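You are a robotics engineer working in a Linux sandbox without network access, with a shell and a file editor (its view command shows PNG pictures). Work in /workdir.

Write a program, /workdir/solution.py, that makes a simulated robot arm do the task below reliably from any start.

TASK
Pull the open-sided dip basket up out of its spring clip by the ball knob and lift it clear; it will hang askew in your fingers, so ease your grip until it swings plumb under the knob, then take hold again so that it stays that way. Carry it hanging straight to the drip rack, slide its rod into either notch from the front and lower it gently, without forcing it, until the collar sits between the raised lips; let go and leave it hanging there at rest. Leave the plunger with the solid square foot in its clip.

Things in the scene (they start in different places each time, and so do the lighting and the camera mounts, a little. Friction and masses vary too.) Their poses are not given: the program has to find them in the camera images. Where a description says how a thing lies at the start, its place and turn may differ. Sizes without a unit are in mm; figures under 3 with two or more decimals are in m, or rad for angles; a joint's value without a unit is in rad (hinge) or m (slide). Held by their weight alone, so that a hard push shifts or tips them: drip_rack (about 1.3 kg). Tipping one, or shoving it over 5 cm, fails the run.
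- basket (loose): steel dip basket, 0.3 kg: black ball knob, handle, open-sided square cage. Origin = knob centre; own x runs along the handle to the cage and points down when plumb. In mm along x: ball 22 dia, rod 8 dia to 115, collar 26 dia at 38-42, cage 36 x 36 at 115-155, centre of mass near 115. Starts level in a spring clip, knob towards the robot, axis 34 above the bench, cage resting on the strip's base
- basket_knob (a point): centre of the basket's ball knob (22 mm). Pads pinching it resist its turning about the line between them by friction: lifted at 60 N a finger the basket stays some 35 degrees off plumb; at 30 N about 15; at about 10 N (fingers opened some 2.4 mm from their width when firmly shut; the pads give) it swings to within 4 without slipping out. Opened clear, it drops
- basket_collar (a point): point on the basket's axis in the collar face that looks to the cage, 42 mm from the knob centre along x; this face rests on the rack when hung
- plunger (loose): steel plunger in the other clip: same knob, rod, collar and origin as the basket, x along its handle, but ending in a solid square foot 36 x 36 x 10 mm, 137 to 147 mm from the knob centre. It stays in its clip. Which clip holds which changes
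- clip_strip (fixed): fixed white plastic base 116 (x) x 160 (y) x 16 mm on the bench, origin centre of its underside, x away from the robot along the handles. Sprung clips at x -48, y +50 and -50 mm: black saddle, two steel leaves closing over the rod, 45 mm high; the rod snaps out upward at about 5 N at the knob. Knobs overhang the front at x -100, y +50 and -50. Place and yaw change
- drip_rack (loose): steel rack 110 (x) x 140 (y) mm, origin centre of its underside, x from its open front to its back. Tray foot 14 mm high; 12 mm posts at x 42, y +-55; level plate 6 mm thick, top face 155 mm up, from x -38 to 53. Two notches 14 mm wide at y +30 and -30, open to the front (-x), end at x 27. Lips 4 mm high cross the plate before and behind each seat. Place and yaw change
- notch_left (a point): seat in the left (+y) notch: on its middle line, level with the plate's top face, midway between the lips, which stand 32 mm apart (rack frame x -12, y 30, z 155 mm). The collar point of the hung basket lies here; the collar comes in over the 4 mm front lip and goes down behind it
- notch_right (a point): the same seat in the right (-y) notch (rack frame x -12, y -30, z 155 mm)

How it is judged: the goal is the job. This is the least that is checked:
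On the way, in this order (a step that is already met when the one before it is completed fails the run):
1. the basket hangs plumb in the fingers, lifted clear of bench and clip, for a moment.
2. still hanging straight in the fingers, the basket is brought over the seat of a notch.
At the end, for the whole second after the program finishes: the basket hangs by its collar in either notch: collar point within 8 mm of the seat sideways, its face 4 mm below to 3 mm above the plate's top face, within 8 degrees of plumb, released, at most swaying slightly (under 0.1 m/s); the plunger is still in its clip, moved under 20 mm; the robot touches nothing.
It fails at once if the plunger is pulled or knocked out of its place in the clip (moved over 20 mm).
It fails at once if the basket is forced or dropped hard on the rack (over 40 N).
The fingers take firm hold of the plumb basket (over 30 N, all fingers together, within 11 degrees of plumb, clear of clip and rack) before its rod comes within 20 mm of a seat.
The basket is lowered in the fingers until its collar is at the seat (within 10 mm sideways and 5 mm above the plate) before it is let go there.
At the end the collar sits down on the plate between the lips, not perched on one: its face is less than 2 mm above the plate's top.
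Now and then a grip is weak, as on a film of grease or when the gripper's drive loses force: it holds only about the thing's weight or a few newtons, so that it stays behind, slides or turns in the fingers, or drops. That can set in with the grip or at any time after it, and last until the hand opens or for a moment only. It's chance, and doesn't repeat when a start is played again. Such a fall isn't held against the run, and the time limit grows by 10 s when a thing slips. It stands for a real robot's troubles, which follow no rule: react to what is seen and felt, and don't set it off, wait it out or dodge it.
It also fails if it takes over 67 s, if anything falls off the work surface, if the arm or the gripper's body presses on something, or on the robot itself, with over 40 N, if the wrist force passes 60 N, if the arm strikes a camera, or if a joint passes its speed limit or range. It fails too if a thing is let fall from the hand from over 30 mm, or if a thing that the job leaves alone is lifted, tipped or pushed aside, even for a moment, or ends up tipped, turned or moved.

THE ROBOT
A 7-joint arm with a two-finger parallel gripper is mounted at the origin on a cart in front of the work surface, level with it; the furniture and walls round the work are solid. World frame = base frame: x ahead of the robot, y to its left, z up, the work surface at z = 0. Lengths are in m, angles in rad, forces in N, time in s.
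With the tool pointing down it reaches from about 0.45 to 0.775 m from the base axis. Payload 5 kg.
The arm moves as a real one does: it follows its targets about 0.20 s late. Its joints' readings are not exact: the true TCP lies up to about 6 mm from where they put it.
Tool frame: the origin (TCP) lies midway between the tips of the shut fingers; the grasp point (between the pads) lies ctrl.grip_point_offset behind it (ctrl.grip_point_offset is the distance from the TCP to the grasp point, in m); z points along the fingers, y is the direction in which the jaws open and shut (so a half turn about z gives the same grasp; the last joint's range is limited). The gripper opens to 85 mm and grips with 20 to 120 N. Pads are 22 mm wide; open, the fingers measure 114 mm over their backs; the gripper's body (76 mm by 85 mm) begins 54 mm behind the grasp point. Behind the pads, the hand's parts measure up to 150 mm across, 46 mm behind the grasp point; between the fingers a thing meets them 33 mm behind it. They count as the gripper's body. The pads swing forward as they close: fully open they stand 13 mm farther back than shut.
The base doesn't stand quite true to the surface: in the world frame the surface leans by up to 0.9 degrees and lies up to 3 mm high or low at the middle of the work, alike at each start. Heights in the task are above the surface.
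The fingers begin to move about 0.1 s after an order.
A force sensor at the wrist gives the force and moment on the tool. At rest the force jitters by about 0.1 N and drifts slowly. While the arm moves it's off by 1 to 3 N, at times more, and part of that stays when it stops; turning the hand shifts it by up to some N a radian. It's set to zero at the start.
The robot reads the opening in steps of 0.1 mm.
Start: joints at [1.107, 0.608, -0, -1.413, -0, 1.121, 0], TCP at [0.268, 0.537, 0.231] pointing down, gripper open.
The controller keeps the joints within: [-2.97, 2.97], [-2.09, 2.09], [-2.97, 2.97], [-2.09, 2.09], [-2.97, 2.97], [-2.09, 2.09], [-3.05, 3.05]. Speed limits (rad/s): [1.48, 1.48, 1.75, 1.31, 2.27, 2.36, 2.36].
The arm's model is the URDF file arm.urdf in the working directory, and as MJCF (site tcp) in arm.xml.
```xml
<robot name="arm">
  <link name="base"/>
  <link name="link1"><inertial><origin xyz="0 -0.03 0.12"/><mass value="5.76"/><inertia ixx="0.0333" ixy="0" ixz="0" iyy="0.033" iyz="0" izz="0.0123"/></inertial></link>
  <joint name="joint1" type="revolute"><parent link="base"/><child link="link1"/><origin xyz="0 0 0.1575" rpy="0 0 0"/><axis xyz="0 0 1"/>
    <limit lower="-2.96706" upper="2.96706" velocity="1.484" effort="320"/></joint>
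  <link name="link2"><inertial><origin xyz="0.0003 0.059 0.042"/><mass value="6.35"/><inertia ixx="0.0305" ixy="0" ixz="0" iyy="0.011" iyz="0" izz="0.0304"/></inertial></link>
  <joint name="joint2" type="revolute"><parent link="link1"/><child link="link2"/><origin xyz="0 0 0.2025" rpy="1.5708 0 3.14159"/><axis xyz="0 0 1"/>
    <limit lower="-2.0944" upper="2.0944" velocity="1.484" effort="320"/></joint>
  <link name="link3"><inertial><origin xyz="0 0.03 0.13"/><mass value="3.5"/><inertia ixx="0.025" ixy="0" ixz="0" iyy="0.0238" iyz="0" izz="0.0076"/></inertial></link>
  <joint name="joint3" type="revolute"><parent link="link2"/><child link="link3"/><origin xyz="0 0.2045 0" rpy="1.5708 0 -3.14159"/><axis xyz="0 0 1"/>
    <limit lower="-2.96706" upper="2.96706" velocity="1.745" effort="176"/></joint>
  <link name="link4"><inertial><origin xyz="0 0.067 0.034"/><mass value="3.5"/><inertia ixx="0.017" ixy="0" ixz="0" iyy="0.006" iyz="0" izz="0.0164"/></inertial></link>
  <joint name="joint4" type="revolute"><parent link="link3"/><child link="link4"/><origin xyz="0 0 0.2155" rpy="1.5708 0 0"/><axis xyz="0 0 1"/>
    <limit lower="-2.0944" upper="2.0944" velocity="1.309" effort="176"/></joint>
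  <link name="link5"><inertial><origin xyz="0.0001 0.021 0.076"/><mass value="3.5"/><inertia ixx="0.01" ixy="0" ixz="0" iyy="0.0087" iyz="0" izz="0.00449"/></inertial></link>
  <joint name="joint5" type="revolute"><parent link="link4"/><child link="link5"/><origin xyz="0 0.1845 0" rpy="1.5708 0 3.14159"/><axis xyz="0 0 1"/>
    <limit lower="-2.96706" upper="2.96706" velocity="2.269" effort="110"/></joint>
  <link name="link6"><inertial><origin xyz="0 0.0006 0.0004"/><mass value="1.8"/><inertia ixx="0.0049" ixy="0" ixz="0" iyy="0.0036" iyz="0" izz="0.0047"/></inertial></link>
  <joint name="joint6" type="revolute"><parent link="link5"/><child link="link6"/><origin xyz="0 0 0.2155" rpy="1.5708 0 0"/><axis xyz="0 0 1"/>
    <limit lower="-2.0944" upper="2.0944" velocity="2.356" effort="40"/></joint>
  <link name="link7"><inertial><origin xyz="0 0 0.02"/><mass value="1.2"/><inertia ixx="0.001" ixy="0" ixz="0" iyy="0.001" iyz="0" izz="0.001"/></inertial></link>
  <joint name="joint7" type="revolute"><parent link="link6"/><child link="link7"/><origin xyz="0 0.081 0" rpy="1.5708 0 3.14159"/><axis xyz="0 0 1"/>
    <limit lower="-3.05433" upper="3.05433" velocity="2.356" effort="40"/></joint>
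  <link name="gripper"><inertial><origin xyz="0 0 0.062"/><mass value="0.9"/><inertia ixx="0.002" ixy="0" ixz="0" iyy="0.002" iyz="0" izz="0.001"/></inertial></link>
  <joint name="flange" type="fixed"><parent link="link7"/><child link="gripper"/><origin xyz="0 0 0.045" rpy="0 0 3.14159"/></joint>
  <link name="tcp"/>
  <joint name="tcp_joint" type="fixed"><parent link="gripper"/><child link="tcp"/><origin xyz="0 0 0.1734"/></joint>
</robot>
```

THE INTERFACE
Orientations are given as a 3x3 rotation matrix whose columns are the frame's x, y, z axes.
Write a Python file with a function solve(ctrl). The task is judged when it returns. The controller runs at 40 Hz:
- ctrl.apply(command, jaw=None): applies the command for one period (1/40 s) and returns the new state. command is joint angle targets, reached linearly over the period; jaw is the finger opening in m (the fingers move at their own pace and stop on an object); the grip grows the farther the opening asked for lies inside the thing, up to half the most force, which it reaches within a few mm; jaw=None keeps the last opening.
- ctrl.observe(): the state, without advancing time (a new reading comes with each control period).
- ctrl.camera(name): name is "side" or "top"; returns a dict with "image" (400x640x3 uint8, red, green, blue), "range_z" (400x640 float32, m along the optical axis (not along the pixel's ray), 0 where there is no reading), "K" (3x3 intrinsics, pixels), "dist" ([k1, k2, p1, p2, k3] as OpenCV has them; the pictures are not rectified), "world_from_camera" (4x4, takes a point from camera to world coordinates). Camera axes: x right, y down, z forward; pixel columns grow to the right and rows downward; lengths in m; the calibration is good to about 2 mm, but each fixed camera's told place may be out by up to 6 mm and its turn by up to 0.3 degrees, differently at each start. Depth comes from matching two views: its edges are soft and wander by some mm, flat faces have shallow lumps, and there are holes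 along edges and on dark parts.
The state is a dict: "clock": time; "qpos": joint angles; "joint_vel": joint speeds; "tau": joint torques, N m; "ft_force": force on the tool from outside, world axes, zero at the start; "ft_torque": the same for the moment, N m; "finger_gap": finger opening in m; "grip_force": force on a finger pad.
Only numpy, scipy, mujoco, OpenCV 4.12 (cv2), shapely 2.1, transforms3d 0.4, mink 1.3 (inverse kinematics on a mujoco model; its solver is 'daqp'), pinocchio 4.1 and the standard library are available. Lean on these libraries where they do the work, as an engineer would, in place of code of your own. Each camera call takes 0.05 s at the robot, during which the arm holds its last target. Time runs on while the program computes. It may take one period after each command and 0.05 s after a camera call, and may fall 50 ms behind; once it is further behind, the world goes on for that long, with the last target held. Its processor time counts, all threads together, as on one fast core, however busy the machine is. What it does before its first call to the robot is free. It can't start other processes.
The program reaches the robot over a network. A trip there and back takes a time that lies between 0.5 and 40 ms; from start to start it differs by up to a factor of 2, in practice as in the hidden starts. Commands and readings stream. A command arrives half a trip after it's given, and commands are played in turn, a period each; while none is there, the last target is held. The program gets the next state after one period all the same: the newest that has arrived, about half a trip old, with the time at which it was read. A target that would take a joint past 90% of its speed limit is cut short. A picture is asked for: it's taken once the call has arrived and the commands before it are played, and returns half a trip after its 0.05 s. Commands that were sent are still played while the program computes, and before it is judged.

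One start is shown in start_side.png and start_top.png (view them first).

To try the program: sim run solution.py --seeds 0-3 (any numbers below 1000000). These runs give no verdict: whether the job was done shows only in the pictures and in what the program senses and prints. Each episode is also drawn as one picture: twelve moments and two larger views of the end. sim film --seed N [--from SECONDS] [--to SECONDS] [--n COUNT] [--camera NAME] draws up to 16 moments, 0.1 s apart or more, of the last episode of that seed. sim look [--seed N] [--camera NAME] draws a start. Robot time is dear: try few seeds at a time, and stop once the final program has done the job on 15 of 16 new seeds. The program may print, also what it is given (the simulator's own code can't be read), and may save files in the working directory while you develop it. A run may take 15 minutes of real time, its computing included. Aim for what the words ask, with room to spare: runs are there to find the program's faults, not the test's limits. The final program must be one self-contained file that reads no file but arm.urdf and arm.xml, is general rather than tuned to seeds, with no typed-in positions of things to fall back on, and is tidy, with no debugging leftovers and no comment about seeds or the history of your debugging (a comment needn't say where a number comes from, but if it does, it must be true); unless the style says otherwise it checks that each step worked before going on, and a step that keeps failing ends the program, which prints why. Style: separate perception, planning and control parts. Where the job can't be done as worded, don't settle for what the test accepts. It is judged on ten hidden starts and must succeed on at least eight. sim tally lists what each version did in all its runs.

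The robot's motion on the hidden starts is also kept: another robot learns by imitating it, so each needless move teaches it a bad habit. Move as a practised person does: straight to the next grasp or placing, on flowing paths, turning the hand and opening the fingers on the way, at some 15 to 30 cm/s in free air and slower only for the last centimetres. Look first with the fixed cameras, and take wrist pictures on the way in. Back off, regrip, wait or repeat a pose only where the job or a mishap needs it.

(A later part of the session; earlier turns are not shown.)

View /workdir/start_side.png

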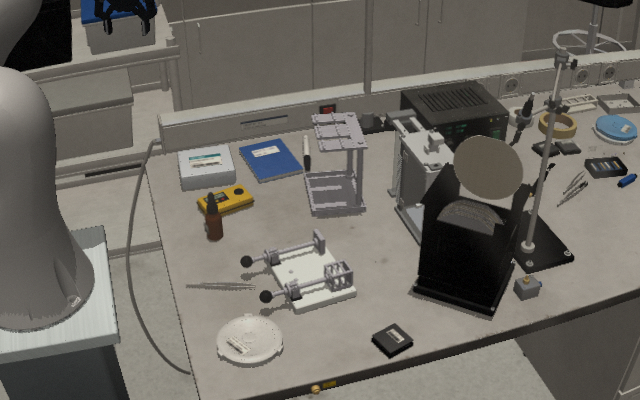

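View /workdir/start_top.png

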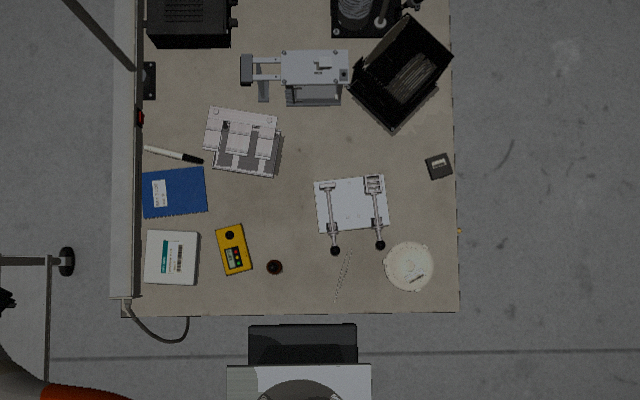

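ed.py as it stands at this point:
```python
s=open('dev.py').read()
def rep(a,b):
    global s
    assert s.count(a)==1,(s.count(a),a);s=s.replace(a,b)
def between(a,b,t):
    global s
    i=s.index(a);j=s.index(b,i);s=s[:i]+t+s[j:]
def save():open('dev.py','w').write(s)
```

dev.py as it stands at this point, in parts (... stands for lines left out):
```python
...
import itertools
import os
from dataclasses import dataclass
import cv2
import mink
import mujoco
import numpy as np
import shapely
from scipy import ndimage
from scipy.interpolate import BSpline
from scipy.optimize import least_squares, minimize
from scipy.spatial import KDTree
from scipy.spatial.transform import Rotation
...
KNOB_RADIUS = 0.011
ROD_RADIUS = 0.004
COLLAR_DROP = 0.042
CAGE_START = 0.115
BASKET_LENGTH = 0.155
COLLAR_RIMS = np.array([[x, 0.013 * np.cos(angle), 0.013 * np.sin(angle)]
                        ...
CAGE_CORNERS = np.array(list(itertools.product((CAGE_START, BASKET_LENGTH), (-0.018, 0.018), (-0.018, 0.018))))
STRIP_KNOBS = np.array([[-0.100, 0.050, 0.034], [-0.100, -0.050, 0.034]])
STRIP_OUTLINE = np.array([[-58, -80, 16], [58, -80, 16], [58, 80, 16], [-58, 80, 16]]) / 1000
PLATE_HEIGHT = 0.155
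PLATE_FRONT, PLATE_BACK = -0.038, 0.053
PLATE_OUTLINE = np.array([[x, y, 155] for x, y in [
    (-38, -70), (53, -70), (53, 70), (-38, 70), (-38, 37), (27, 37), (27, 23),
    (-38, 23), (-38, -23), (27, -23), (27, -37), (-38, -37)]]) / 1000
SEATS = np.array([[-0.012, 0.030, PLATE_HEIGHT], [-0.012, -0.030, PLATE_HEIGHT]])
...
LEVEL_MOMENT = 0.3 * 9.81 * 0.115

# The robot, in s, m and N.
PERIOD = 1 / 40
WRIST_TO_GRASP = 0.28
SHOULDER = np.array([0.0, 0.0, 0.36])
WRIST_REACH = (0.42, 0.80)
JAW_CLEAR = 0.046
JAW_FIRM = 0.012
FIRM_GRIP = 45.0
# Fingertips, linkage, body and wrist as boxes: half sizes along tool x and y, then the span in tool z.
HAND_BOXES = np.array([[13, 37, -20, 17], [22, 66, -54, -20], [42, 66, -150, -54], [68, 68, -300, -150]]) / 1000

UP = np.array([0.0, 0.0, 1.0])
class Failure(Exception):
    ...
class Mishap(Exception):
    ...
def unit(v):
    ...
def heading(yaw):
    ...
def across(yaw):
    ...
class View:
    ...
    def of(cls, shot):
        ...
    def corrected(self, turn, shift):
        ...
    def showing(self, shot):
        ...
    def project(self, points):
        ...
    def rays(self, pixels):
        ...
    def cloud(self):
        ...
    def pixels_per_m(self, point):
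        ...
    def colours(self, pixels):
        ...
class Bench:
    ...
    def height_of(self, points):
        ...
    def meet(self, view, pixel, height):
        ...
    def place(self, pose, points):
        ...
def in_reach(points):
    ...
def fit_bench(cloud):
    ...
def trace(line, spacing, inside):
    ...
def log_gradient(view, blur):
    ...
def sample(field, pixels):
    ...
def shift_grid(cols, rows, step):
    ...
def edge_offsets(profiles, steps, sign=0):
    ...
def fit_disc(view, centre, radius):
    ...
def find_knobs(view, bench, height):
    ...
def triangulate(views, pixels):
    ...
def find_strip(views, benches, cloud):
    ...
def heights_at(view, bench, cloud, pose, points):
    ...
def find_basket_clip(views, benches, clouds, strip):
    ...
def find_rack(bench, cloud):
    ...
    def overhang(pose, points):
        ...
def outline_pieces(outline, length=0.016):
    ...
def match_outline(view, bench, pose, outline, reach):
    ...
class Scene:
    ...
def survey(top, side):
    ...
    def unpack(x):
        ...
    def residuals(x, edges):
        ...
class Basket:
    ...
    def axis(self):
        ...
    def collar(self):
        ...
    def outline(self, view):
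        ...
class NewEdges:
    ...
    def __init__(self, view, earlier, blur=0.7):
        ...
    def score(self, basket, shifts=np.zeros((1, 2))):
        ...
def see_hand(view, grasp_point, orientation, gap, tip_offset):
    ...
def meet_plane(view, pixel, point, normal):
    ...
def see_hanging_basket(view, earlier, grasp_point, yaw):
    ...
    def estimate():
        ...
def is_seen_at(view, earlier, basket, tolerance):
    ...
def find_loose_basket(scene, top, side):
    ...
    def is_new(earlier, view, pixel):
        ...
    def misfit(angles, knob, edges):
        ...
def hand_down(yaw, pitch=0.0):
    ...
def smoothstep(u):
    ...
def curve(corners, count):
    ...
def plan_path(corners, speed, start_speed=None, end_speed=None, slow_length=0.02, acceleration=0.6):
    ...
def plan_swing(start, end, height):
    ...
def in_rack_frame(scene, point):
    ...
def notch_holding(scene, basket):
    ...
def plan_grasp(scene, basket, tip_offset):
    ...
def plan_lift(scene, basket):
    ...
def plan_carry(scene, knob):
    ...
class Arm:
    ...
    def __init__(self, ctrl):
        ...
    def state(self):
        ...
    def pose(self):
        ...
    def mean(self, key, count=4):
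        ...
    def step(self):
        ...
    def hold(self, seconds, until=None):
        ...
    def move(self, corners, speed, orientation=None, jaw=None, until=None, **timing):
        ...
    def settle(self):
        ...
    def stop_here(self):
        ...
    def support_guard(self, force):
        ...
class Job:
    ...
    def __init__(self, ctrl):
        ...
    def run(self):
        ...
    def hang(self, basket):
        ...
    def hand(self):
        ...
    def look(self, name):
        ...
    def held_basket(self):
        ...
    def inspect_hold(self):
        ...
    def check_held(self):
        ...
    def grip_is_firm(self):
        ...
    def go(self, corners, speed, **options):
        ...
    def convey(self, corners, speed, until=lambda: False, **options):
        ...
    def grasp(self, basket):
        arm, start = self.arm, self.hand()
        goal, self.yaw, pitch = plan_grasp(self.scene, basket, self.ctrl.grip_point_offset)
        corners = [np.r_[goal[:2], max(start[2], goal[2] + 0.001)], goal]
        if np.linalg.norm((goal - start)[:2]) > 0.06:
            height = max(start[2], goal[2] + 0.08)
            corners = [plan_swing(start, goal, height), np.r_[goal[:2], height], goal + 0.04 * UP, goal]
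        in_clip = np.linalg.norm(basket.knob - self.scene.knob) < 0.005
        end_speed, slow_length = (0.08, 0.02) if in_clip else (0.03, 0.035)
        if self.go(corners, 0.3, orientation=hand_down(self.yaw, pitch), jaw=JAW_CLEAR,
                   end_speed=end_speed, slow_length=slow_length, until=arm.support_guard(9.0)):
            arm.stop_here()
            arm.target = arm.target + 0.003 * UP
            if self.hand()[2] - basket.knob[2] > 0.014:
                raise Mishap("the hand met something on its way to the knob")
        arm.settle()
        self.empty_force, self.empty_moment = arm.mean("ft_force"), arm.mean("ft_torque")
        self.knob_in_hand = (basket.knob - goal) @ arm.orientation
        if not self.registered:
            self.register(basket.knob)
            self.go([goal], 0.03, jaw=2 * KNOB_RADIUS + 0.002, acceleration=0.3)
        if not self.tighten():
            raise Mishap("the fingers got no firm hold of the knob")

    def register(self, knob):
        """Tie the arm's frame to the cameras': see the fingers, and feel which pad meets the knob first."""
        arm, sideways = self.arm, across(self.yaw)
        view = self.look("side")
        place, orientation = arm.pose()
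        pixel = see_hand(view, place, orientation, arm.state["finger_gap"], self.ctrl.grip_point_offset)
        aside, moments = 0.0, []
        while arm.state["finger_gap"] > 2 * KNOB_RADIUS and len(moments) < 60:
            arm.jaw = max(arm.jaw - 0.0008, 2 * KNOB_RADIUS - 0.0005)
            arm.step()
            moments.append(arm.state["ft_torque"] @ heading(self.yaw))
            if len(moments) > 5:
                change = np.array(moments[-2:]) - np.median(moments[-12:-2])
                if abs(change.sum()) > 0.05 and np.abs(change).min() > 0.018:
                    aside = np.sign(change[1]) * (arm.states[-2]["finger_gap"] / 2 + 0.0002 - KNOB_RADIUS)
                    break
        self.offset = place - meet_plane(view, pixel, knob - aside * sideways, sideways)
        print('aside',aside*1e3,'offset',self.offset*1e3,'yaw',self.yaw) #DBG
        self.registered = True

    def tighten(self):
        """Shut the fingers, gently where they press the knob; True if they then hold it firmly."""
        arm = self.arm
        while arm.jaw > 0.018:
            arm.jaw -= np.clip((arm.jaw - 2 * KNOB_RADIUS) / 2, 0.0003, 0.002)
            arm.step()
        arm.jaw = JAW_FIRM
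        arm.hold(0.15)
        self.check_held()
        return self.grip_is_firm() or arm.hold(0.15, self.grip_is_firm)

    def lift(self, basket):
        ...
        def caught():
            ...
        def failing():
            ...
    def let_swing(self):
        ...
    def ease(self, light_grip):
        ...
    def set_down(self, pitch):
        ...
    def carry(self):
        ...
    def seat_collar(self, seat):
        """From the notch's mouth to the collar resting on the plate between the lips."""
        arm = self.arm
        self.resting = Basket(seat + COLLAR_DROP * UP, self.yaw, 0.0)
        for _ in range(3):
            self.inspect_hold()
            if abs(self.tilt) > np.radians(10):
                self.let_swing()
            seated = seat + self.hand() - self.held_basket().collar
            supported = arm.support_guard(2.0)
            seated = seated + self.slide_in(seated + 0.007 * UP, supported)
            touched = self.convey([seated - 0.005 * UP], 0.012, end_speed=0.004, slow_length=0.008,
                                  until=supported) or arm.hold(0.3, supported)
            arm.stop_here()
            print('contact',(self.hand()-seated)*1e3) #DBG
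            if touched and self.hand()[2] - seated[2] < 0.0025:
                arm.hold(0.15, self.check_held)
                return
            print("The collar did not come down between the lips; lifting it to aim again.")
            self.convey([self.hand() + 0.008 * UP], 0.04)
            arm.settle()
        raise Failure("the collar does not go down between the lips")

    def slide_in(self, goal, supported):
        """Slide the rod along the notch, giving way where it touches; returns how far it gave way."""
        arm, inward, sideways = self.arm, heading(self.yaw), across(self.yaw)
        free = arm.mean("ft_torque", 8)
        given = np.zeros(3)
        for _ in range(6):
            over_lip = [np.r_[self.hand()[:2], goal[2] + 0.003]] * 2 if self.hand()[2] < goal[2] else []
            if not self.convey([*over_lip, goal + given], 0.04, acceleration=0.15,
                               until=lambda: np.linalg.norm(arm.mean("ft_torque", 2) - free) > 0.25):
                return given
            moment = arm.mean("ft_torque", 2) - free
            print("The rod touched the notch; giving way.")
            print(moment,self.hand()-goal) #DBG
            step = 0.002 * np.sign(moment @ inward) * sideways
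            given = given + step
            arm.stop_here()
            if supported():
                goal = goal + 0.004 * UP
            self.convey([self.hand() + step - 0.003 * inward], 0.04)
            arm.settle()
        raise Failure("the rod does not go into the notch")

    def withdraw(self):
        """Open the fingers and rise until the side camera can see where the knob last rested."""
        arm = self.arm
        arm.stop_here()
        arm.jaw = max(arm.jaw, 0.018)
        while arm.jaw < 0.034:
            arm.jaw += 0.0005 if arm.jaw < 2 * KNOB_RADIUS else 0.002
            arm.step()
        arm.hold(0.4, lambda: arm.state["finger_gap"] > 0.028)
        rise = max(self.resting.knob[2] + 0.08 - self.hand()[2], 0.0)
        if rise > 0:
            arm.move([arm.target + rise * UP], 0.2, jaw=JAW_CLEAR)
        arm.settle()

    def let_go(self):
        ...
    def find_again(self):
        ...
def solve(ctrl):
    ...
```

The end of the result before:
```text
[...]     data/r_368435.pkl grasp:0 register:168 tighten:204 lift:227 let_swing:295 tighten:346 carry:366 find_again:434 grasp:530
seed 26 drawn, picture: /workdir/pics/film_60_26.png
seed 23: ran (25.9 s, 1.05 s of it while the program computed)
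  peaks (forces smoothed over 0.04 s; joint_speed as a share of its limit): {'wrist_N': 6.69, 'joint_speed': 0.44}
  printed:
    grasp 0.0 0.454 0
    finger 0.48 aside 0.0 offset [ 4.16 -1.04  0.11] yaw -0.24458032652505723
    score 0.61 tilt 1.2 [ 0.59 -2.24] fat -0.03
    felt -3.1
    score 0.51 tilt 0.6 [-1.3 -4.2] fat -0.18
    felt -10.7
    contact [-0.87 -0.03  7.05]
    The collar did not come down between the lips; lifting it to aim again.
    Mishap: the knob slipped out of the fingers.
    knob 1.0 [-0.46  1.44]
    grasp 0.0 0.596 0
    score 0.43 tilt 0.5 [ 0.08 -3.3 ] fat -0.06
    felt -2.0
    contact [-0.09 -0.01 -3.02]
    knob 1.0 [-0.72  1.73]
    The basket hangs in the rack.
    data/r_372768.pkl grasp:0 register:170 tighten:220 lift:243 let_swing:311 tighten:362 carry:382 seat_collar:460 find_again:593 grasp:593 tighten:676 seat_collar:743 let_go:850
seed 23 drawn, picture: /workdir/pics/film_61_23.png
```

```bash
cd /workdir; cat > t8.py <<'E'
import pickle,glob,numpy as np
for f in sorted(glob.glob('data/r_*')):
    L=pickle.load(open(f,'rb'));S=L['states'];m=dict(L['marks'][::-1])
    q=S[m['register']]['qpos'];yaw=q[0]-q[6];h=np.array([np.cos(yaw),np.sin(yaw),0])
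    r=S[m['register']:m['lift']];t=np.array([s['ft_torque']@h for s in r]);t-=np.median(t[:8])
    print(f[7:13],' '.join('%d'%round(x*100) for x in t[14:]))
E
python t8.py
for d in "0,.005,0" "0,-.0055,0"; do cat dev.py log.py > faulty.py; cat >> faulty.py <<F

_c=Job.carry
def _carry(self):
    self.offset=self.offset+[$d];return _c(self)
Job.carry=_carry
F
sim run faulty.py --seeds 28; done
```

```text
363497 0 -1 -1 -14 -9 -7 -7 -8 -7 -7 -6 -4 -3 -1 2 -1 -3 -3 -3 -2 -1 -1 -1 -2 -1 -1 0 0 -1 -1 5 9 8 12 14 16 19 20 22 24 24 26 27 29 29 29
364800 0 1 0 0 0 -1 0 0 -1 0 0 0 0 0 0 1 0 0 0 -4 0 1 1 2 0 1 1 -1 -1 0 -1 0 0 0 0 -1 0 0 0 0 1 0 0 0 0 0 0 0 0 0 1 0 1 0 0 0 1
365879 -1 1 0 0 0 0 1 0 0 0 1 1 1 0 0 -4 0 0 -11 -28 -28 -18 -16 -17 -17 -16 -15 -12 -9 -2 -1 1 2 3 2 2 0 1 0 1 3 0 3 4 2 5 6 7 8 9 10 11 12 12 14 13 11
366970 0 1 0 1 1 0 0 0 0 1 0 0 -1 0 -1 0 -17 -29 -24 -25 -26 -16 -16 -16 -11 -9 -6 1 -1 2 0 1 1 0 0 0 1 -1 -1 2 0 1 0 2 4 5 6 7 10 10 11 12 13 13 13 13 14 11
368435 1 -4 -9 -9 -9 -26 -33 -30 -9 -10 -7 -4 -6 -8 -14 -22 -26 -30 -27 -16 -6 -2 0 -1 -1 -2 3 7 7 6 5 0 5 9 11 13 15 18 19 20 20 21 23 23 23
370450 -1 -1 -8 -9 -9 -16 -31 -32 -30 -9 -10 -6 -6 -6 -8 -12 -19 -24 -25 -22 -11 -2 0 -1 -1 -2 -1 2 6 7 7 5 3 7 9 12 14 16 17 19 20 21 22 23 24 23
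371332 0 1 0 0 0 0 0 -1 0 0 -1 -1 -9 -9 -9 -24 -32 -30 -29 -8 -11 -9 -7 -4 -1 2 2 1 1 1 1 1 0 3 4 2 1 5 5 5 4 3 5 6 7 9 10 10 11 12 12 14 14 14 14
372768 0 0 0 0 0 0 0 -1 1 -1 -1 -1 -1 0 1 0 0 -1 2 0 -1 -1 0 0 0 0 0 1 0 1 0 1 1 0 0 -1 -1 0 -1 0 0 -1 0 -1 0 2 -1 0 2 2 3 2 3 4 4 4 4 4 4
373652 -1 0 0 0 -1 1 0 0 -7 -9 -9 -9 -29 -36 -31 -9 -11 -8 -4 -3 -4 -2 1 -1 -1 0 -1 -1 -1 0 4 7 9 6 6 2 7 9 12 13 14 17 18 19 19 20 20 20 20
375527 1 1 0 0 -7 -7 -8 -13 -31 -31 -29 -6 -10 -6 -5 -4 -5 -7 -8 -12 -13 -9 -3 0 -1 -1 0 -1 -1 -1 2 5 7 5 3 0 3 4 6 8 9 11 11 13 14 15 15 14 15
377800 0 0 1 1 0 1 0 0 -6 -5 -5 -20 -28 -28 -27 -8 -10 -7 -2 -1 -3 -1 2 1 1 0 -1 -1 -1 2 2 4 5 2 3 2 4 6 7 10 10 13 14 15 17 17 19 19 18
378467 0 0 0 0 -4 0 -1 -12 -28 -23 -22 -23 -23 -24 -9 -12 -9 -6 -5 -6 -6 -5 -4 -2 -1 1 1 -2 -2 -1 0 -1 -1 1 1 -1 1 0 0 7 7 8 10 9 11 14 14 14 16 15 17 17 15
388116 0 1 0 0 0 0 1 1 -3 1 0 -4 -23 -25 -23 -23 -22 -23 -8 -10 -8 -5 -3 -1 1 1 1 0 1 0 1 0 1 3 4 4 0 3 1 3 7 8 9 10 11 12 13 14 16 17 16 19 20 17
388415 -7 -8 -12 -28 -29 -26 -7 -9 -5 -2 -4 -6 -11 -18 -22 -24 -24 -20 -12 -4 0 -1 0 0 0 3 7 6 7 6 14 17 19 22 24 25 27 29 29 31 33 34 35 33
389430 0 0 0 -5 -7 -8 -20 -26 -25 -24 -7 -5 -3 -3 -3 -4 -8 -14 -17 -16 -11 -3 0 0 -1 -1 0 2 5 5 5 4 4 7 10 13 15 17 17 19 22 21 22 24 24 24
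389627 0 0 0 -1 0 -1 0 1 -1 0 0 -4 -19 -15 -11 -12 -12 -12 -10 -9 -5 -4 -2 0 2 1 1 0 1 0 -1 -2 1 3 3 1 1 3 7 8 9 10 11 12 16 15 16 17 18 18 19 18 16
389757 0 0 0 0 0 -1 0 0 -1 0 -5 -6 -6 -14 -28 -27 -26 -7 -10 -6 -3 0 1 1 0 0 1 -1 -1 -2 1 3 5 4 3 2 2 6 9 12 14 14 16 18 18 18 19 20 20 18
390770 0 0 0 1 0 0 0 1 0 0 -3 -8 -8 -9 -26 -35 -32 -9 -12 -8 -4 -2 -2 0 2 1 0 0 0 -1 0 2 4 8 7 6 5 1 6 8 10 12 13 16 15 18 19 20 21 21 19
390808 0 0 0 0 0 -1 0 -1 0 -1 0 0 0 0 0 -1 -2 -1 -1 -3 -23 -23 -14 -16 -15 -15 -13 -9 -3 -2 0 0 0 0 -1 0 1 0 0 2 3 3 7 9 12 13 13 13 12 12 13 13 13 12 13
391640 1 0 0 0 0 0 0 1 0 1 -1 0 0 0 0 1 1 -6 -7 -8 -14 -28 -10 -11 -12 -11 -10 -10 -8 -5 1 0 0 -2 0 -1 1 0 -1 -1 1 1 6 4 5 4 1 1 1 2 2 2 2 4 3 3 4 5 5 5
391808 1 0 0 0 0 1 0 0 0 0 0 1 0 -1 -19 -17 -15 -16 -16 -16 -16 -5 -7 -6 -2 -1 0 1 0 0 0 -1 0 1 2 3 2 0 2 7 11 9 9 11 12 15 17 18 19 20 21 22 23 22 22
seed 28: ran (22.45 s, 1.04 s of it while the program computed)
  peaks (forces smoothed over 0.04 s; joint_speed as a share of its limit): {'wrist_N': 6.9, 'joint_speed': 0.62}
  printed:
    grasp 0.0 0.511 0
    finger 0.32 aside -10.4565 offset [  3.29 -10.49   2.19] yaw 0.6212896588934811
    score 0.54 tilt -0.3 [ 1.38 -6.54] fat -0.24
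    felt -6.5
    score 0.58 tilt -0.4 [-3.84  0.38] fat -0.07
    felt -6.5
    The rod touched the notch; giving way.
    [-0.35  0.18  0.01] [-0.03  0.    0.01]
    contact [-0.13 -0.01  2.91]
    The collar did not come down between the lips; lifting it to aim again.
    score 0.48 tilt -0.2 [-4.46 -0.44] fat -0.07
    felt -1.9
    The rod touched the notch; giving way.
    [-0.31  0.04  0.01] [-0. -0.  0.]
    contact [-0.09 -0.03  2.05]
    knob 0.975 [ 0.72 -1.63]
    The basket hangs in the rack.
    data/r_361055.pkl grasp:0 register:173 tighten:207 lift:230 let_swing:298 tighten:349 carry:369 seat_collar:452 let_go:713
seed 28 drawn, picture: /workdir/pics/film_62_28.png
1 run
seed 28: ran (21.51 s, 0.88 s of it while the program computed)
  peaks (forces smoothed over 0.04 s; joint_speed as a share of its limit): {'wrist_N': 6.87, 'joint_speed': 0.64}
  printed:
    grasp 0.0 0.511 0
    finger 0.33 aside -10.4565 offset [  2.72 -10.94   2.12] yaw 0.6212896588934811
    score 0.52 tilt 0.8 [ 0.35 -6.73] fat -0.18
    felt -7.2
    score 0.58 tilt -0.4 [ 0.09 -5.67] fat -0.05
    felt -10.4
    The rod touched the notch; giving way.
    [ 0.05  0.3  -0.  ] [-0.03  0.    0.01]
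    The rod touched the notch; giving way.
    [0.21 0.2  0.  ] [-0.03  0.    0.01]
    contact [-0.07  0.   -2.99]
    knob 0.975 [-1.67  0.38]
    The basket hangs in the rack.
    data/r_361055.pkl grasp:0 register:173 tighten:208 lift:231 let_swing:299 tighten:350 carry:370 seat_collar:451 let_go:685
seed 28 drawn, picture: /workdir/pics/film_63_28.png
1 run
```

```bash
cd /workdir; python - <<'E'
from ed import *
import ed
rep("JAW_CLEAR = 0.046","JAW_WIDE = 0.054\nJAW_CLEAR = 0.040")
rep("pitch), jaw=JAW_CLEAR,\n                   end_speed","pitch),\n                   jaw=JAW_CLEAR if self.registered else JAW_WIDE,\n                   end_speed")
rep("jaw=2 * KNOB_RADIUS + 0.002, acceleration=0.3","jaw=arm.jaw / 2 + KNOB_RADIUS + 0.003, acceleration=0.3")
rep("/ 2, 0.0003, 0.002)","/ 4, 0.0003, 0.0012)")
between("    def register","    def tighten",'''    def register(self, knob):
        """Tie the arm's frame to the cameras': the side camera gives two directions, touch the third."""
        view, sideways = self.look("side"), across(self.yaw)
        place, orientation = self.arm.pose()
        pixel = see_hand(view, place, orientation, self.arm.state["finger_gap"], self.ctrl.grip_point_offset)
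        self.offset = place - meet_plane(view, pixel, knob - self.feel_knob() * sideways, sideways)
        print('offset',self.offset*1e3,'yaw',self.yaw) #DBG
        self.registered = True

    def feel_knob(self):
        """Close the fingers until one meets the knob; returns how far left of their middle it lies."""
        arm, moments = self.arm, []
        while arm.state["finger_gap"] > 2 * KNOB_RADIUS and len(moments) < 60:
            arm.jaw = max(arm.jaw - 0.0009, 2 * KNOB_RADIUS - 0.0005)
            arm.step()
            moments.append(arm.state["ft_torque"] @ heading(self.yaw))
            if len(moments) > 5:
                change = np.array(moments[-5:]) - np.median(moments[-14:-2])
                if abs(change[-2:].sum()) > 0.05 and np.abs(change[-2:]).min() > 0.018:
                    # A first light tap may send the knob ahead of the pad, as far as its play allows.
                    side = np.sign(change[-1])
                    first = np.argmax(side * change > 0.018) - len(change)
                    return side * (arm.states[first]["finger_gap"] / 2 + 0.0002 - KNOB_RADIUS)
        return 0.0

''')
rep("seated = seated + self.slide_in(","self.slide_in(")
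between("    def slide_in","    def withdraw",'''    def slide_in(self, goal, supported):
        """Slide the rod along the notch, giving way where it touches."""
        arm, inward = self.arm, heading(self.yaw)
        free = arm.mean("ft_torque", 8)
        sight = goal - self.scene.side.origin
        for _ in range(6):
            over_lip = [np.r_[self.hand()[:2], goal[2] + 0.003]] * 2 if self.hand()[2] < goal[2] else []
            if not self.convey([*over_lip, goal], 0.04, acceleration=0.15,
                               until=lambda: np.linalg.norm(arm.mean("ft_torque", 2) - free) > 0.25):
                return
            print("The rod touched the notch; giving way.")
            side = np.sign((arm.mean("ft_torque", 2) - free) @ inward)
            arm.stop_here()
            back = self.hand() - 0.003 * inward
            # The error lies along the side camera's line of sight, where it cannot be seen.
            self.offset = self.offset + 0.003 * side * sight / (sight @ across(self.yaw))
            if supported():
                goal = goal + 0.004 * UP
            self.convey([back], 0.04)
            arm.settle()
        raise Failure("the rod does not go into the notch")

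''')
rep('''            if touched and self.hand()[2] - seated[2] < 0.0025:
                arm.hold(0.15, self.check_held)
''','''            is_down = touched and self.hand()[2] - seated[2] < 0.0025
            arm.hold(0.15, self.check_held)
            if is_down:
''')
save()
E
cat dev.py log.py > faulty.py; cat >> faulty.py <<F

_c=Job.carry
def _carry(self):
    self.offset=self.offset+[0,.005,0];return _c(self)
Job.carry=_carry
F
sim run faulty.py --seeds 28
grep -v '#DBG' dev.py > solution.py; sed -n '/^# Planning/,$p' solution.py; awk 'length>118' solution.py; head -60 solution.py
```

```text
seed 28: ran (20.11 s, 0.82 s of it while the program computed)
  peaks (forces smoothed over 0.04 s; joint_speed as a share of its limit): {'wrist_N': 6.83, 'joint_speed': 0.62}
  printed:
    grasp 0.0 0.511 0
    finger 0.33 offset [  3.74 -10.44   2.63] yaw 0.6212896588934811
    score 0.53 tilt -0.2 [ 1.22 -6.38] fat -0.27
    felt -7.1
    score 0.59 tilt -0.6 [-3.53  0.31] fat -0.05
    felt -6.7
    The rod touched the notch; giving way.
    contact [-0.07 -0.02  1.11]
    knob 0.975 [-0.64 -1.5 ]
    The basket hangs in the rack.
    data/r_361055.pkl grasp:0 register:173 tighten:216 lift:249 let_swing:317 tighten:368 carry:388 seat_collar:471 let_go:631
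seed 28 drawn, picture: /workdir/pics/film_64_28.png
1 run
# Planning
# ----------------------------------------------------------------------------

def hand_down(yaw, pitch=0.0):
    """The tool pointing down with its jaws across the heading, pitched about the jaw line."""
    return Rotation.from_euler("ZYX", [yaw, pitch, np.pi]).as_matrix()


def smoothstep(u):
    u = np.clip(u, 0, 1)
    return u * u * (3 - 2 * u)


def curve(corners, count):
    """Points on a curve from the first corner to the last that rounds off those between."""
    degree = min(2, len(corners) - 1)
    knots = np.r_[[0] * degree, np.linspace(0, 1, len(corners) - degree + 1), [1] * degree]
    return BSpline(knots, np.asarray(corners), degree)(np.linspace(0, 1, count))


def plan_path(corners, speed, start_speed=None, end_speed=None, slow_length=0.02, acceleration=0.6):
    """One point per period along the corners' curve, from rest to rest, and the share travelled."""
    points = curve(corners, 300)
    pieces = np.diff(points, axis=0)
    lengths = np.linalg.norm(pieces, axis=1) + 1e-9
    travelled = np.r_[0, np.cumsum(lengths)]
    bend = np.linalg.norm(np.diff(pieces / lengths[:, None], axis=0), axis=1) / lengths[1:]
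    pace = np.r_[0, np.minimum(speed, np.sqrt(acceleration / (bend + 1e-9))), 0]
    for limit, distance in ((start_speed, travelled), (end_speed, travelled[-1] - travelled)):
        if limit:
            pace = np.where(distance < slow_length, np.minimum(pace, limit), pace)
    pace = np.sqrt(np.min(pace ** 2 + 2 * acceleration * np.abs(travelled - travelled[:, None]), axis=1))
    times = np.r_[0, np.cumsum(2 * lengths / (pace[1:] + pace[:-1]))]
    reached = np.interp(np.arange(-PERIOD, times[-1] + 3 * PERIOD, PERIOD), times, travelled)
    reached = ndimage.uniform_filter1d(reached, 5, mode="nearest")
    return np.column_stack([np.interp(reached, travelled, axis) for axis in points.T]), reached / travelled[-1]


def plan_swing(start, end, height):
    """A corner that takes the hand round the base rather than close past it."""
    middle = unit(unit(start[:2]) + unit(end[:2]))
    return np.r_[middle * (np.linalg.norm(start[:2]) + np.linalg.norm(end[:2])) / 2, height]


def in_rack_frame(scene, point):
    x, y, yaw = scene.rack
    away = point - [x, y, 0]
    return np.array([away @ heading(yaw), away @ across(yaw), scene.bench.height_of(point)])


def notch_holding(scene, basket):
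    """The seat of the notch through which the basket's rod hangs, if there is one."""
    x, y, height = in_rack_frame(scene, basket.collar)
    for seat in SEATS:
        if PLATE_FRONT < x < PLATE_BACK and abs(y - seat[1]) < 0.01 and height > PLATE_HEIGHT - 0.008:
            return scene.bench.place(scene.rack, seat)
    return None


def plan_grasp(scene, basket, tip_offset):
    """Place, yaw and pitch for the hand: jaws across the handle, within reach and clear of other things."""
    along = heading(scene.strip[2])
    vacated = shapely.LineString([scene.knob[:2], (scene.knob + BASKET_LENGTH * along)[:2]]).buffer(0.026)
    others = scene.obstacles[~shapely.contains_xy(vacated, *scene.obstacles[:, :2].T)]
    others = others[np.linalg.norm(others[:, :2] - basket.knob[:2], axis=1) < 0.22]
    height = scene.bench.height_of(basket.knob)
    yaws = [basket.yaw] if abs(basket.tilt) > np.radians(4) else basket.yaw + np.array([0, np.pi / 2])
    yaws = sorted(((yaw + np.pi / 2) % np.pi - np.pi / 2 for yaw in yaws), key=abs)
    for pitch, yaw in itertools.product((0.0, 0.15, -0.15, 0.3, -0.3, 0.45, -0.45), yaws):
        orientation = hand_down(yaw, pitch)
        lowest = tip_offset * np.cos(pitch) + 0.011 * abs(np.sin(pitch)) + 0.002
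        back = UP - orientation[:, 2]
        place = basket.knob + max(0.0, lowest - height) * back / back[2]
        wrist = np.linalg.norm(place - WRIST_TO_GRASP * orientation[:, 2] - SHOULDER)
        x, y, z = ((others - np.r_[place[:2], scene.bench.height_of(place)]) @ orientation).T
        struck = sum(np.sum((np.abs(x) < half_x) & (np.abs(y) < half_y) & (z > rear) & (z < front))
                     for half_x, half_y, rear, front in HAND_BOXES)
        if WRIST_REACH[0] < wrist < WRIST_REACH[1] and struck < 25:
            return place, yaw, pitch
    raise Failure("the basket's knob is out of reach, or there is no room for the hand round it")


def plan_lift(scene, basket):
    """The knob's corners: straight up until the collar is past the clip, then a little towards the cage."""
    top = basket.knob + 0.03 * basket.axis * [1, 1, 0]
    top[:2] *= max(1.0, 0.43 / np.linalg.norm(top[:2]))
    below = scene.obstacles[np.linalg.norm(scene.obstacles[:, :2] - top[:2], axis=1) < 0.04, 2]
    clear_height = BASKET_LENGTH + 0.018 + below.max(initial=0.055)
    rise = max(clear_height - scene.bench.height_of(basket.knob), 0.02) * UP
    return [basket.knob + 0.3 * rise, basket.knob + 0.4 * rise, top + 0.75 * rise, top + rise]


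def plan_carry(scene, knob):
    """The seat, and the knob's corners on the shortest clear way to the mouth of its notch."""
    inward = heading(scene.rack[2])
    plate = shapely.Polygon(scene.bench.place(scene.rack, PLATE_OUTLINE[:4])[:, :2])
    tall = scene.obstacles[scene.obstacles[:, 2] > 0.04]
    tall = tall[~shapely.contains_xy(plate.buffer(0.015), tall[:, 0], tall[:, 1])]
    options = []
    for seat, standoff, entry, hop in itertools.product(
            scene.bench.place(scene.rack, SEATS), (0.02, 0.06, 0.12), (0.02, 0.035), (0.0, 0.08)):
        mouth = seat - 0.042 * inward + (COLLAR_DROP + entry) * UP
        corner = np.r_[(mouth - standoff * inward)[:2], max(knob[2], mouth[2]) + hop]
        path = curve([knob, corner, mouth], 40)
        near = tall[np.all((tall[:, :2] > path[:, :2].min(axis=0) - 0.04)
                           & (tall[:, :2] < path[:, :2].max(axis=0) + 0.04), axis=1)]
        distance, index = KDTree(path[:, :2]).query(near[:, :2])
        struck = (distance < 0.033) & (near[:, 2] > scene.bench.height_of(path)[index] - BASKET_LENGTH - 0.012)
        grazes = plate.distance(shapely.LineString(path[:, :2])) < 0.015
        length = np.linalg.norm(np.diff(path, axis=0), axis=1).sum()
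        options.append((length + entry + 0.01 * struck.sum() + 10 * grazes, seat, np.array([corner, mouth])))
    return min(options, key=lambda option: option[0])[1:]


# ----------------------------------------------------------------------------
# Control
# ----------------------------------------------------------------------------

class Arm:
    """Streams poses of the grasp point to the robot and keeps its readings."""

    def __init__(self, ctrl):
        beside = os.path.join(os.path.dirname(os.path.abspath(__file__)), "arm.xml")
        self.model = mujoco.MjModel.from_xml_path(beside if os.path.exists(beside) else "arm.xml")
        self.model.site("tcp").pos[2] -= ctrl.grip_point_offset
        self.data = mujoco.MjData(self.model)
        self.configuration = mink.Configuration(self.model)
        self.reach = mink.FrameTask("tcp", "site", position_cost=1.0, orientation_cost=0.3)
        self.elbow_up = mink.PostureTask(self.model, cost=np.array([0, 0, 0.05, 0, 0, 0, 0]))
        self.elbow_up.set_target(np.zeros(7))
        self.limits = [mink.ConfigurationLimit(self.model)]
        self.ctrl = ctrl
        self.states = [ctrl.observe()]
        self.configuration.update(np.array(self.state["qpos"]))
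        self.target, self.orientation = self.pose()
        self.jaw = min(self.state["finger_gap"], 0.085)

    @property
    def state(self):
        return self.states[-1]

    def pose(self):
        """Place and orientation of the grasp point, by the joint readings."""
        self.data.qpos[:] = self.state["qpos"]
        mujoco.mj_kinematics(self.model, self.data)
        site = self.data.site("tcp")
        return site.xpos.copy(), site.xmat.reshape(3, 3).copy()

    def mean(self, key, count=4):
        return np.mean([state[key] for state in self.states[-count:]], axis=0)

    def step(self):
        """Send the present target for one period."""
        self.reach.set_target(mink.SE3.from_rotation_and_translation(
            mink.SO3.from_matrix(self.orientation), self.target))
        for _ in range(2):
            velocity = mink.solve_ik(self.configuration, [self.reach, self.elbow_up], PERIOD, "daqp",
                                     damping=1e-6, limits=self.limits)
            self.configuration.integrate_inplace(velocity, PERIOD)
        self.states.append(self.ctrl.apply(self.configuration.q, jaw=self.jaw))

    def hold(self, seconds, until=None):
        """Keep the target; returns True as soon as until() does."""
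        for _ in range(round(seconds / PERIOD)):
            self.step()
            if until and until():
                return True
        return False

    def move(self, corners, speed, orientation=None, jaw=None, until=None, **timing):
        """Follow a path, turning the hand and setting the jaws on the way; True if until() stops it."""
        first_orientation, first_jaw = self.orientation, self.jaw
        turn = np.zeros(3) if orientation is None else Rotation.from_matrix(
            orientation @ first_orientation.T).as_rotvec()
        corners = [self.target, *corners]
        length = np.linalg.norm(np.diff(corners, axis=0), axis=1).sum() + 0.001
        points, shares = plan_path(corners, min(speed, length / (np.linalg.norm(turn) + 1e-6)), **timing)
        for point, blend in zip(points, smoothstep(shares / 0.9)):
            self.target = point
            self.orientation = Rotation.from_rotvec(blend * turn).as_matrix() @ first_orientation
            if jaw is not None:
                self.jaw = first_jaw + blend * (jaw - first_jaw)
            self.step()
            if until and until():
                return True
        return False

    def settle(self):
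        """Let the lagging arm arrive."""
        self.hold(0.6, lambda: np.linalg.norm(self.pose()[0] - self.target) < 0.0006
                  and np.abs(self.state["joint_vel"]).max() < 0.01)

    def stop_here(self):
        self.target, self.orientation = self.pose()

    def support_guard(self, force):
        """A test for something pushing the hand up by this much more than it does now."""
        before = self.mean("ft_force")[2]
        return lambda: self.state["ft_force"][2] - before > force


class Job:
    """The steps of the task. Places are the cameras'; adding self.offset gives the arm's."""

    def __init__(self, ctrl):
        self.ctrl = ctrl
        self.arm = Arm(ctrl)
        self.scene = survey(View.of(ctrl.camera("top")), View.of(ctrl.camera("side")))
        self.offset = np.zeros(3)
        self.registered = False
        self.resting = Basket(self.scene.knob, self.scene.strip[2], np.pi / 2)
        # The present grasp: the hand's yaw, the knob's place in the hand, the basket's tilt,
        # and the wrist's readings while the hand was still empty.
        self.yaw = 0.0
        self.knob_in_hand = np.zeros(3)
        self.tilt = 0.0
        self.empty_force = self.empty_moment = np.zeros(3)

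    def run(self):
        for tries_left in (3, 2, 1, 0):
            try:
                return self.hang(self.resting)
            except Mishap as mishap:
                print(f"Mishap: {mishap}.")
                self.withdraw()
                if not tries_left:
                    raise Failure(f"after four tries, {mishap}") from None
                self.resting = self.find_again()

    def hang(self, basket):
        seat = notch_holding(self.scene, basket)
        self.grasp(basket)
        if seat is None:
            self.lift(basket)
            self.let_swing()
            seat = self.carry()
        else:
            self.convey([self.hand() + 0.014 * UP], 0.04)
            self.arm.settle()
        self.seat_collar(seat)
        self.let_go()

    def hand(self):
        return self.arm.pose()[0] - self.offset

    def look(self, name):
        return getattr(self.scene, name).showing(self.ctrl.camera(name))

    def held_basket(self):
        return Basket(self.hand() + self.arm.pose()[1] @ self.knob_in_hand, self.yaw, self.tilt)

    def inspect_hold(self):
        """See how the basket hangs in the fingers; if it cannot be made out, feel if it is far askew."""
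        self.check_held()
        felt = (self.arm.mean("ft_torque", 12) - self.empty_moment) @ across(self.yaw) / LEVEL_MOMENT
        seen = see_hanging_basket(self.look("side"), self.scene.side, self.hand(), self.yaw)
        if seen:
            self.tilt, self.knob_in_hand = seen.tilt, (seen.knob - self.hand()) @ self.arm.pose()[1]
        else:
            print("The basket cannot be made out in the fingers; going by feel.")
            self.tilt = felt if abs(felt) > np.radians(18) else 0.0

    def check_held(self):
        if self.arm.state["finger_gap"] < 0.015 or self.arm.mean("grip_force") < 0.3:
            raise Mishap("the knob slipped out of the fingers")

    def grip_is_firm(self):
        return self.arm.mean("grip_force", 2) > FIRM_GRIP

    def go(self, corners, speed, **options):
        return self.arm.move([corner + self.offset for corner in corners], speed, **options)

    def convey(self, corners, speed, until=lambda: False, **options):
        """Move with the basket, watching that it stays in the fingers."""
        return self.go(corners, speed, until=lambda: self.check_held() or until(), **options)

    def grasp(self, basket):
        arm, start = self.arm, self.hand()
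        goal, self.yaw, pitch = plan_grasp(self.scene, basket, self.ctrl.grip_point_offset)
        corners = [np.r_[goal[:2], max(start[2], goal[2] + 0.001)], goal]
        if np.linalg.norm((goal - start)[:2]) > 0.06:
            height = max(start[2], goal[2] + 0.08)
            corners = [plan_swing(start, goal, height), np.r_[goal[:2], height], goal + 0.04 * UP, goal]
        in_clip = np.linalg.norm(basket.knob - self.scene.knob) < 0.005
        end_speed, slow_length = (0.08, 0.02) if in_clip else (0.03, 0.035)
        if self.go(corners, 0.3, orientation=hand_down(self.yaw, pitch),
                   jaw=JAW_CLEAR if self.registered else JAW_WIDE,
                   end_speed=end_speed, slow_length=slow_length, until=arm.support_guard(9.0)):
            arm.stop_here()
            arm.target = arm.target + 0.003 * UP
            if self.hand()[2] - basket.knob[2] > 0.014:
                raise Mishap("the hand met something on its way to the knob")
        arm.settle()
        self.empty_force, self.empty_moment = arm.mean("ft_force"), arm.mean("ft_torque")
        self.knob_in_hand = (basket.knob - goal) @ arm.orientation
        if not self.registered:
            self.register(basket.knob)
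            self.go([goal], 0.03, jaw=arm.jaw / 2 + KNOB_RADIUS + 0.003, acceleration=0.3)
        if not self.tighten():
            raise Mishap("the fingers got no firm hold of the knob")

    def register(self, knob):
        """Tie the arm's frame to the cameras': the side camera gives two directions, touch the third."""
        view, sideways = self.look("side"), across(self.yaw)
        place, orientation = self.arm.pose()
        pixel = see_hand(view, place, orientation, self.arm.state["finger_gap"], self.ctrl.grip_point_offset)
        self.offset = place - meet_plane(view, pixel, knob - self.feel_knob() * sideways, sideways)
        self.registered = True

    def feel_knob(self):
        """Close the fingers until one meets the knob; returns how far left of their middle it lies."""
        arm, moments = self.arm, []
        while arm.state["finger_gap"] > 2 * KNOB_RADIUS and len(moments) < 60:
            arm.jaw = max(arm.jaw - 0.0009, 2 * KNOB_RADIUS - 0.0005)
            arm.step()
            moments.append(arm.state["ft_torque"] @ heading(self.yaw))
            if len(moments) > 5:
                change = np.array(moments[-5:]) - np.median(moments[-14:-2])
                if abs(change[-2:].sum()) > 0.05 and np.abs(change[-2:]).min() > 0.018:
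                    # A first light tap may send the knob ahead of the pad, as far as its play allows.
                    side = np.sign(change[-1])
                    first = np.argmax(side * change > 0.018) - len(change)
                    return side * (arm.states[first]["finger_gap"] / 2 + 0.0002 - KNOB_RADIUS)
        return 0.0

    def tighten(self):
        """Shut the fingers, gently where they press the knob; True if they then hold it firmly."""
        arm = self.arm
        while arm.jaw > 0.018:
            arm.jaw -= np.clip((arm.jaw - 2 * KNOB_RADIUS) / 4, 0.0003, 0.0012)
            arm.step()
        arm.jaw = JAW_FIRM
        arm.hold(0.15)
        self.check_held()
        return self.grip_is_firm() or arm.hold(0.15, self.grip_is_firm)

    def lift(self, basket):
        """Lift the basket clear; if it catches, or the grip fails while the cage still rests, lay it back."""
        arm, start, grasped = self.arm, self.hand(), self.arm.orientation
        before = arm.mean("ft_force")

        def caught():
            return np.linalg.norm(arm.state["ft_force"] - before) > 30

        def failing():
            return not self.grip_is_firm() and self.hand()[2] - start[2] < 0.10

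        if self.convey(plan_lift(self.scene, basket), 0.22, orientation=hand_down(self.yaw), start_speed=0.06,
                       until=lambda: caught() or failing()):
            reason = "the basket caught on something" if caught() else "the grip went weak in the lift"
            arm.stop_here()
            self.convey([np.r_[start[:2], (start[2] + self.hand()[2]) / 2], start], 0.15, orientation=grasped,
                        end_speed=0.03, slow_length=0.035,
                        until=lambda: arm.mean("ft_force", 2)[2] > self.empty_force[2] + 2.0)
            raise Mishap(reason)

    def let_swing(self):
        """Ease the grip until the basket hangs plumb, and take firm hold again."""
        for light_grip in (9.5, 8.0, 7.0):
            if self.grip_is_firm():
                self.ease(light_grip)
                self.tighten()
                self.arm.hold(0.1)
            self.inspect_hold()
            if not self.grip_is_firm():
                self.set_down(pitch=0.0)
                raise Mishap("the grip went weak")
            if abs(self.tilt) < np.radians(7):
                return
        self.set_down(pitch=np.clip(self.tilt, -0.3, 0.3))
        raise Mishap("the basket did not come to hang plumb")

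    def ease(self, light_grip):
        """Slacken briskly, so that the basket swings through plumb and does not creep to a stop short of it."""
        arm = self.arm
        for jaw in arm.state["finger_gap"] + np.linspace(0, 0.0018, 25):
            arm.jaw = min(jaw, 2 * KNOB_RADIUS - 0.0011)
            arm.step()
        arm.hold(0.1)
        for _ in range(22):
            arm.jaw += np.clip(6e-6 * (arm.state["grip_force"] - light_grip), -6e-5, 6e-5)
            arm.step()
            self.check_held()

    def set_down(self, pitch):
        """Stand the basket on the strip, behind its empty clip, so that it can be gripped afresh."""
        arm, scene = self.arm, self.scene
        basket = self.held_basket()
        spot = scene.knob + 0.11 * heading(scene.strip[2])
        standing = spot + (STRIP_OUTLINE[0, 2] + BASKET_LENGTH - STRIP_KNOBS[0, 2]) * UP
        goal = standing + self.hand() - basket.knob
        self.convey([np.r_[goal[:2], self.hand()[2]], goal + 0.02 * UP, goal - 0.008 * UP], 0.1,
                    orientation=hand_down(self.yaw, pitch), acceleration=0.3, end_speed=0.015, slow_length=0.024,
                    until=lambda: self.hand()[2] < goal[2] + 0.02
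                    and arm.state["ft_force"][2] > self.empty_force[2])
        arm.stop_here()
        self.resting = Basket(standing, self.yaw, 0.0)

    def carry(self):
        """Take the basket to the mouth of a notch, pitching the hand to take out what tilt is left."""
        knob = self.held_basket().knob
        seat, corners = plan_carry(self.scene, knob)
        self.yaw = self.scene.rack[2]
        self.convey(corners + (self.hand() - knob), 0.22, orientation=hand_down(self.yaw, 0.7 * self.tilt),
                    acceleration=0.4)
        self.arm.settle()
        return seat

    def seat_collar(self, seat):
        """From the notch's mouth to the collar resting on the plate between the lips."""
        arm = self.arm
        self.resting = Basket(seat + COLLAR_DROP * UP, self.yaw, 0.0)
        for _ in range(3):
            self.inspect_hold()
            if abs(self.tilt) > np.radians(10):
                self.let_swing()
            seated = seat + self.hand() - self.held_basket().collar
            supported = arm.support_guard(2.0)
            self.slide_in(seated + 0.007 * UP, supported)
            touched = self.convey([seated - 0.005 * UP], 0.012, end_speed=0.004, slow_length=0.008,
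                                  until=supported) or arm.hold(0.3, supported)
            arm.stop_here()
            is_down = touched and self.hand()[2] - seated[2] < 0.0025
            arm.hold(0.15, self.check_held)
            if is_down:
                return
            print("The collar did not come down between the lips; lifting it to aim again.")
            self.convey([self.hand() + 0.008 * UP], 0.04)
            arm.settle()
        raise Failure("the collar does not go down between the lips")

    def slide_in(self, goal, supported):
        """Slide the rod along the notch, giving way where it touches."""
        arm, inward = self.arm, heading(self.yaw)
        free = arm.mean("ft_torque", 8)
        sight = goal - self.scene.side.origin
        for _ in range(6):
            over_lip = [np.r_[self.hand()[:2], goal[2] + 0.003]] * 2 if self.hand()[2] < goal[2] else []
            if not self.convey([*over_lip, goal], 0.04, acceleration=0.15,
                               until=lambda: np.linalg.norm(arm.mean("ft_torque", 2) - free) > 0.25):
                return
            print("The rod touched the notch; giving way.")
            side = np.sign((arm.mean("ft_torque", 2) - free) @ inward)
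            arm.stop_here()
            back = self.hand() - 0.003 * inward
            # The error lies along the side camera's line of sight, where it cannot be seen.
            self.offset = self.offset + 0.003 * side * sight / (sight @ across(self.yaw))
            if supported():
                goal = goal + 0.004 * UP
            self.convey([back], 0.04)
            arm.settle()
        raise Failure("the rod does not go into the notch")

    def withdraw(self):
        """Open the fingers and rise until the side camera can see where the knob last rested."""
        arm = self.arm
        arm.stop_here()
        arm.jaw = max(arm.jaw, 0.018)
        while arm.jaw < 0.034:
            arm.jaw += 0.0005 if arm.jaw < 2 * KNOB_RADIUS else 0.002
            arm.step()
        arm.hold(0.4, lambda: arm.state["finger_gap"] > 0.028)
        rise = max(self.resting.knob[2] + 0.08 - self.hand()[2], 0.0)
        if rise > 0:
            arm.move([arm.target + rise * UP], 0.2, jaw=JAW_CLEAR)
        arm.settle()

    def let_go(self):
        self.withdraw()
        if not is_seen_at(self.look("side"), self.scene.side, self.resting, 0.004):
            raise Mishap("the basket does not hang in its seat")
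        print("The basket hangs in the rack.")

    def find_again(self):
        """See whether the basket stayed where it was; if not, clear the cameras' view and search."""
        if is_seen_at(self.look("side"), self.scene.side, self.resting, 0.002):
            return self.resting
        hand = self.hand()
        aside = 0.56 * heading(max(np.arctan2(hand[1], hand[0]), 0.0) + 0.6) + 0.29 * UP
        self.go([np.r_[hand[:2], aside[2]], plan_swing(hand, aside, aside[2]), aside], 0.3,
                orientation=hand_down(self.yaw))
        self.arm.settle()
        return find_loose_basket(self.scene, self.look("top"), self.look("side"))


def solve(ctrl):
    try:
        Job(ctrl).run()
    except Failure as failure:
        print(f"Stopped: {failure}")
"""Take the dip basket from its clip, let it swing plumb and hang it on the drip rack."""
import itertools
import os
from dataclasses import dataclass

import cv2
import mink
import mujoco
import numpy as np
import shapely
from scipy import ndimage
from scipy.interpolate import BSpline
from scipy.optimize import least_squares, minimize
from scipy.spatial import KDTree
from scipy.spatial.transform import Rotation

cv2.setNumThreads(1)

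# Sizes of the things, in m.
KNOB_RADIUS = 0.011
ROD_RADIUS = 0.004
COLLAR_DROP = 0.042
CAGE_START = 0.115
BASKET_LENGTH = 0.155
COLLAR_RIMS = np.array([[x, 0.013 * np.cos(angle), 0.013 * np.sin(angle)]
                        for x in (0.038, COLLAR_DROP) for angle in np.arange(16) * np.pi / 8])
CAGE_CORNERS = np.array(list(itertools.product((CAGE_START, BASKET_LENGTH), (-0.018, 0.018), (-0.018, 0.018))))
STRIP_KNOBS = np.array([[-0.100, 0.050, 0.034], [-0.100, -0.050, 0.034]])
STRIP_OUTLINE = np.array([[-58, -80, 16], [58, -80, 16], [58, 80, 16], [-58, 80, 16]]) / 1000
PLATE_HEIGHT = 0.155
PLATE_FRONT, PLATE_BACK = -0.038, 0.053
PLATE_OUTLINE = np.array([[x, y, 155] for x, y in [
    (-38, -70), (53, -70), (53, 70), (-38, 70), (-38, 37), (27, 37), (27, 23),
    (-38, 23), (-38, -23), (27, -23), (27, -37), (-38, -37)]]) / 1000
SEATS = np.array([[-0.012, 0.030, PLATE_HEIGHT], [-0.012, -0.030, PLATE_HEIGHT]])

# The basket's weight times the distance from its knob to its centre of mass, in N m.
LEVEL_MOMENT = 0.3 * 9.81 * 0.115

# The robot, in s, m and N.
PERIOD = 1 / 40
WRIST_TO_GRASP = 0.28
SHOULDER = np.array([0.0, 0.0, 0.36])
WRIST_REACH = (0.42, 0.80)
JAW_WIDE = 0.054
JAW_CLEAR = 0.040
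JAW_FIRM = 0.012
FIRM_GRIP = 45.0
# Fingertips, linkage, body and wrist as boxes: half sizes along tool x and y, then the span in tool z.
HAND_BOXES = np.array([[13, 37, -20, 17], [22, 66, -54, -20], [42, 66, -150, -54], [68, 68, -300, -150]]) / 1000

UP = np.array([0.0, 0.0, 1.0])


class Failure(Exception):
    """The job cannot go on; the message says why."""


class Mishap(Exception):
    """The basket has to be found and taken again; the message says why."""
```

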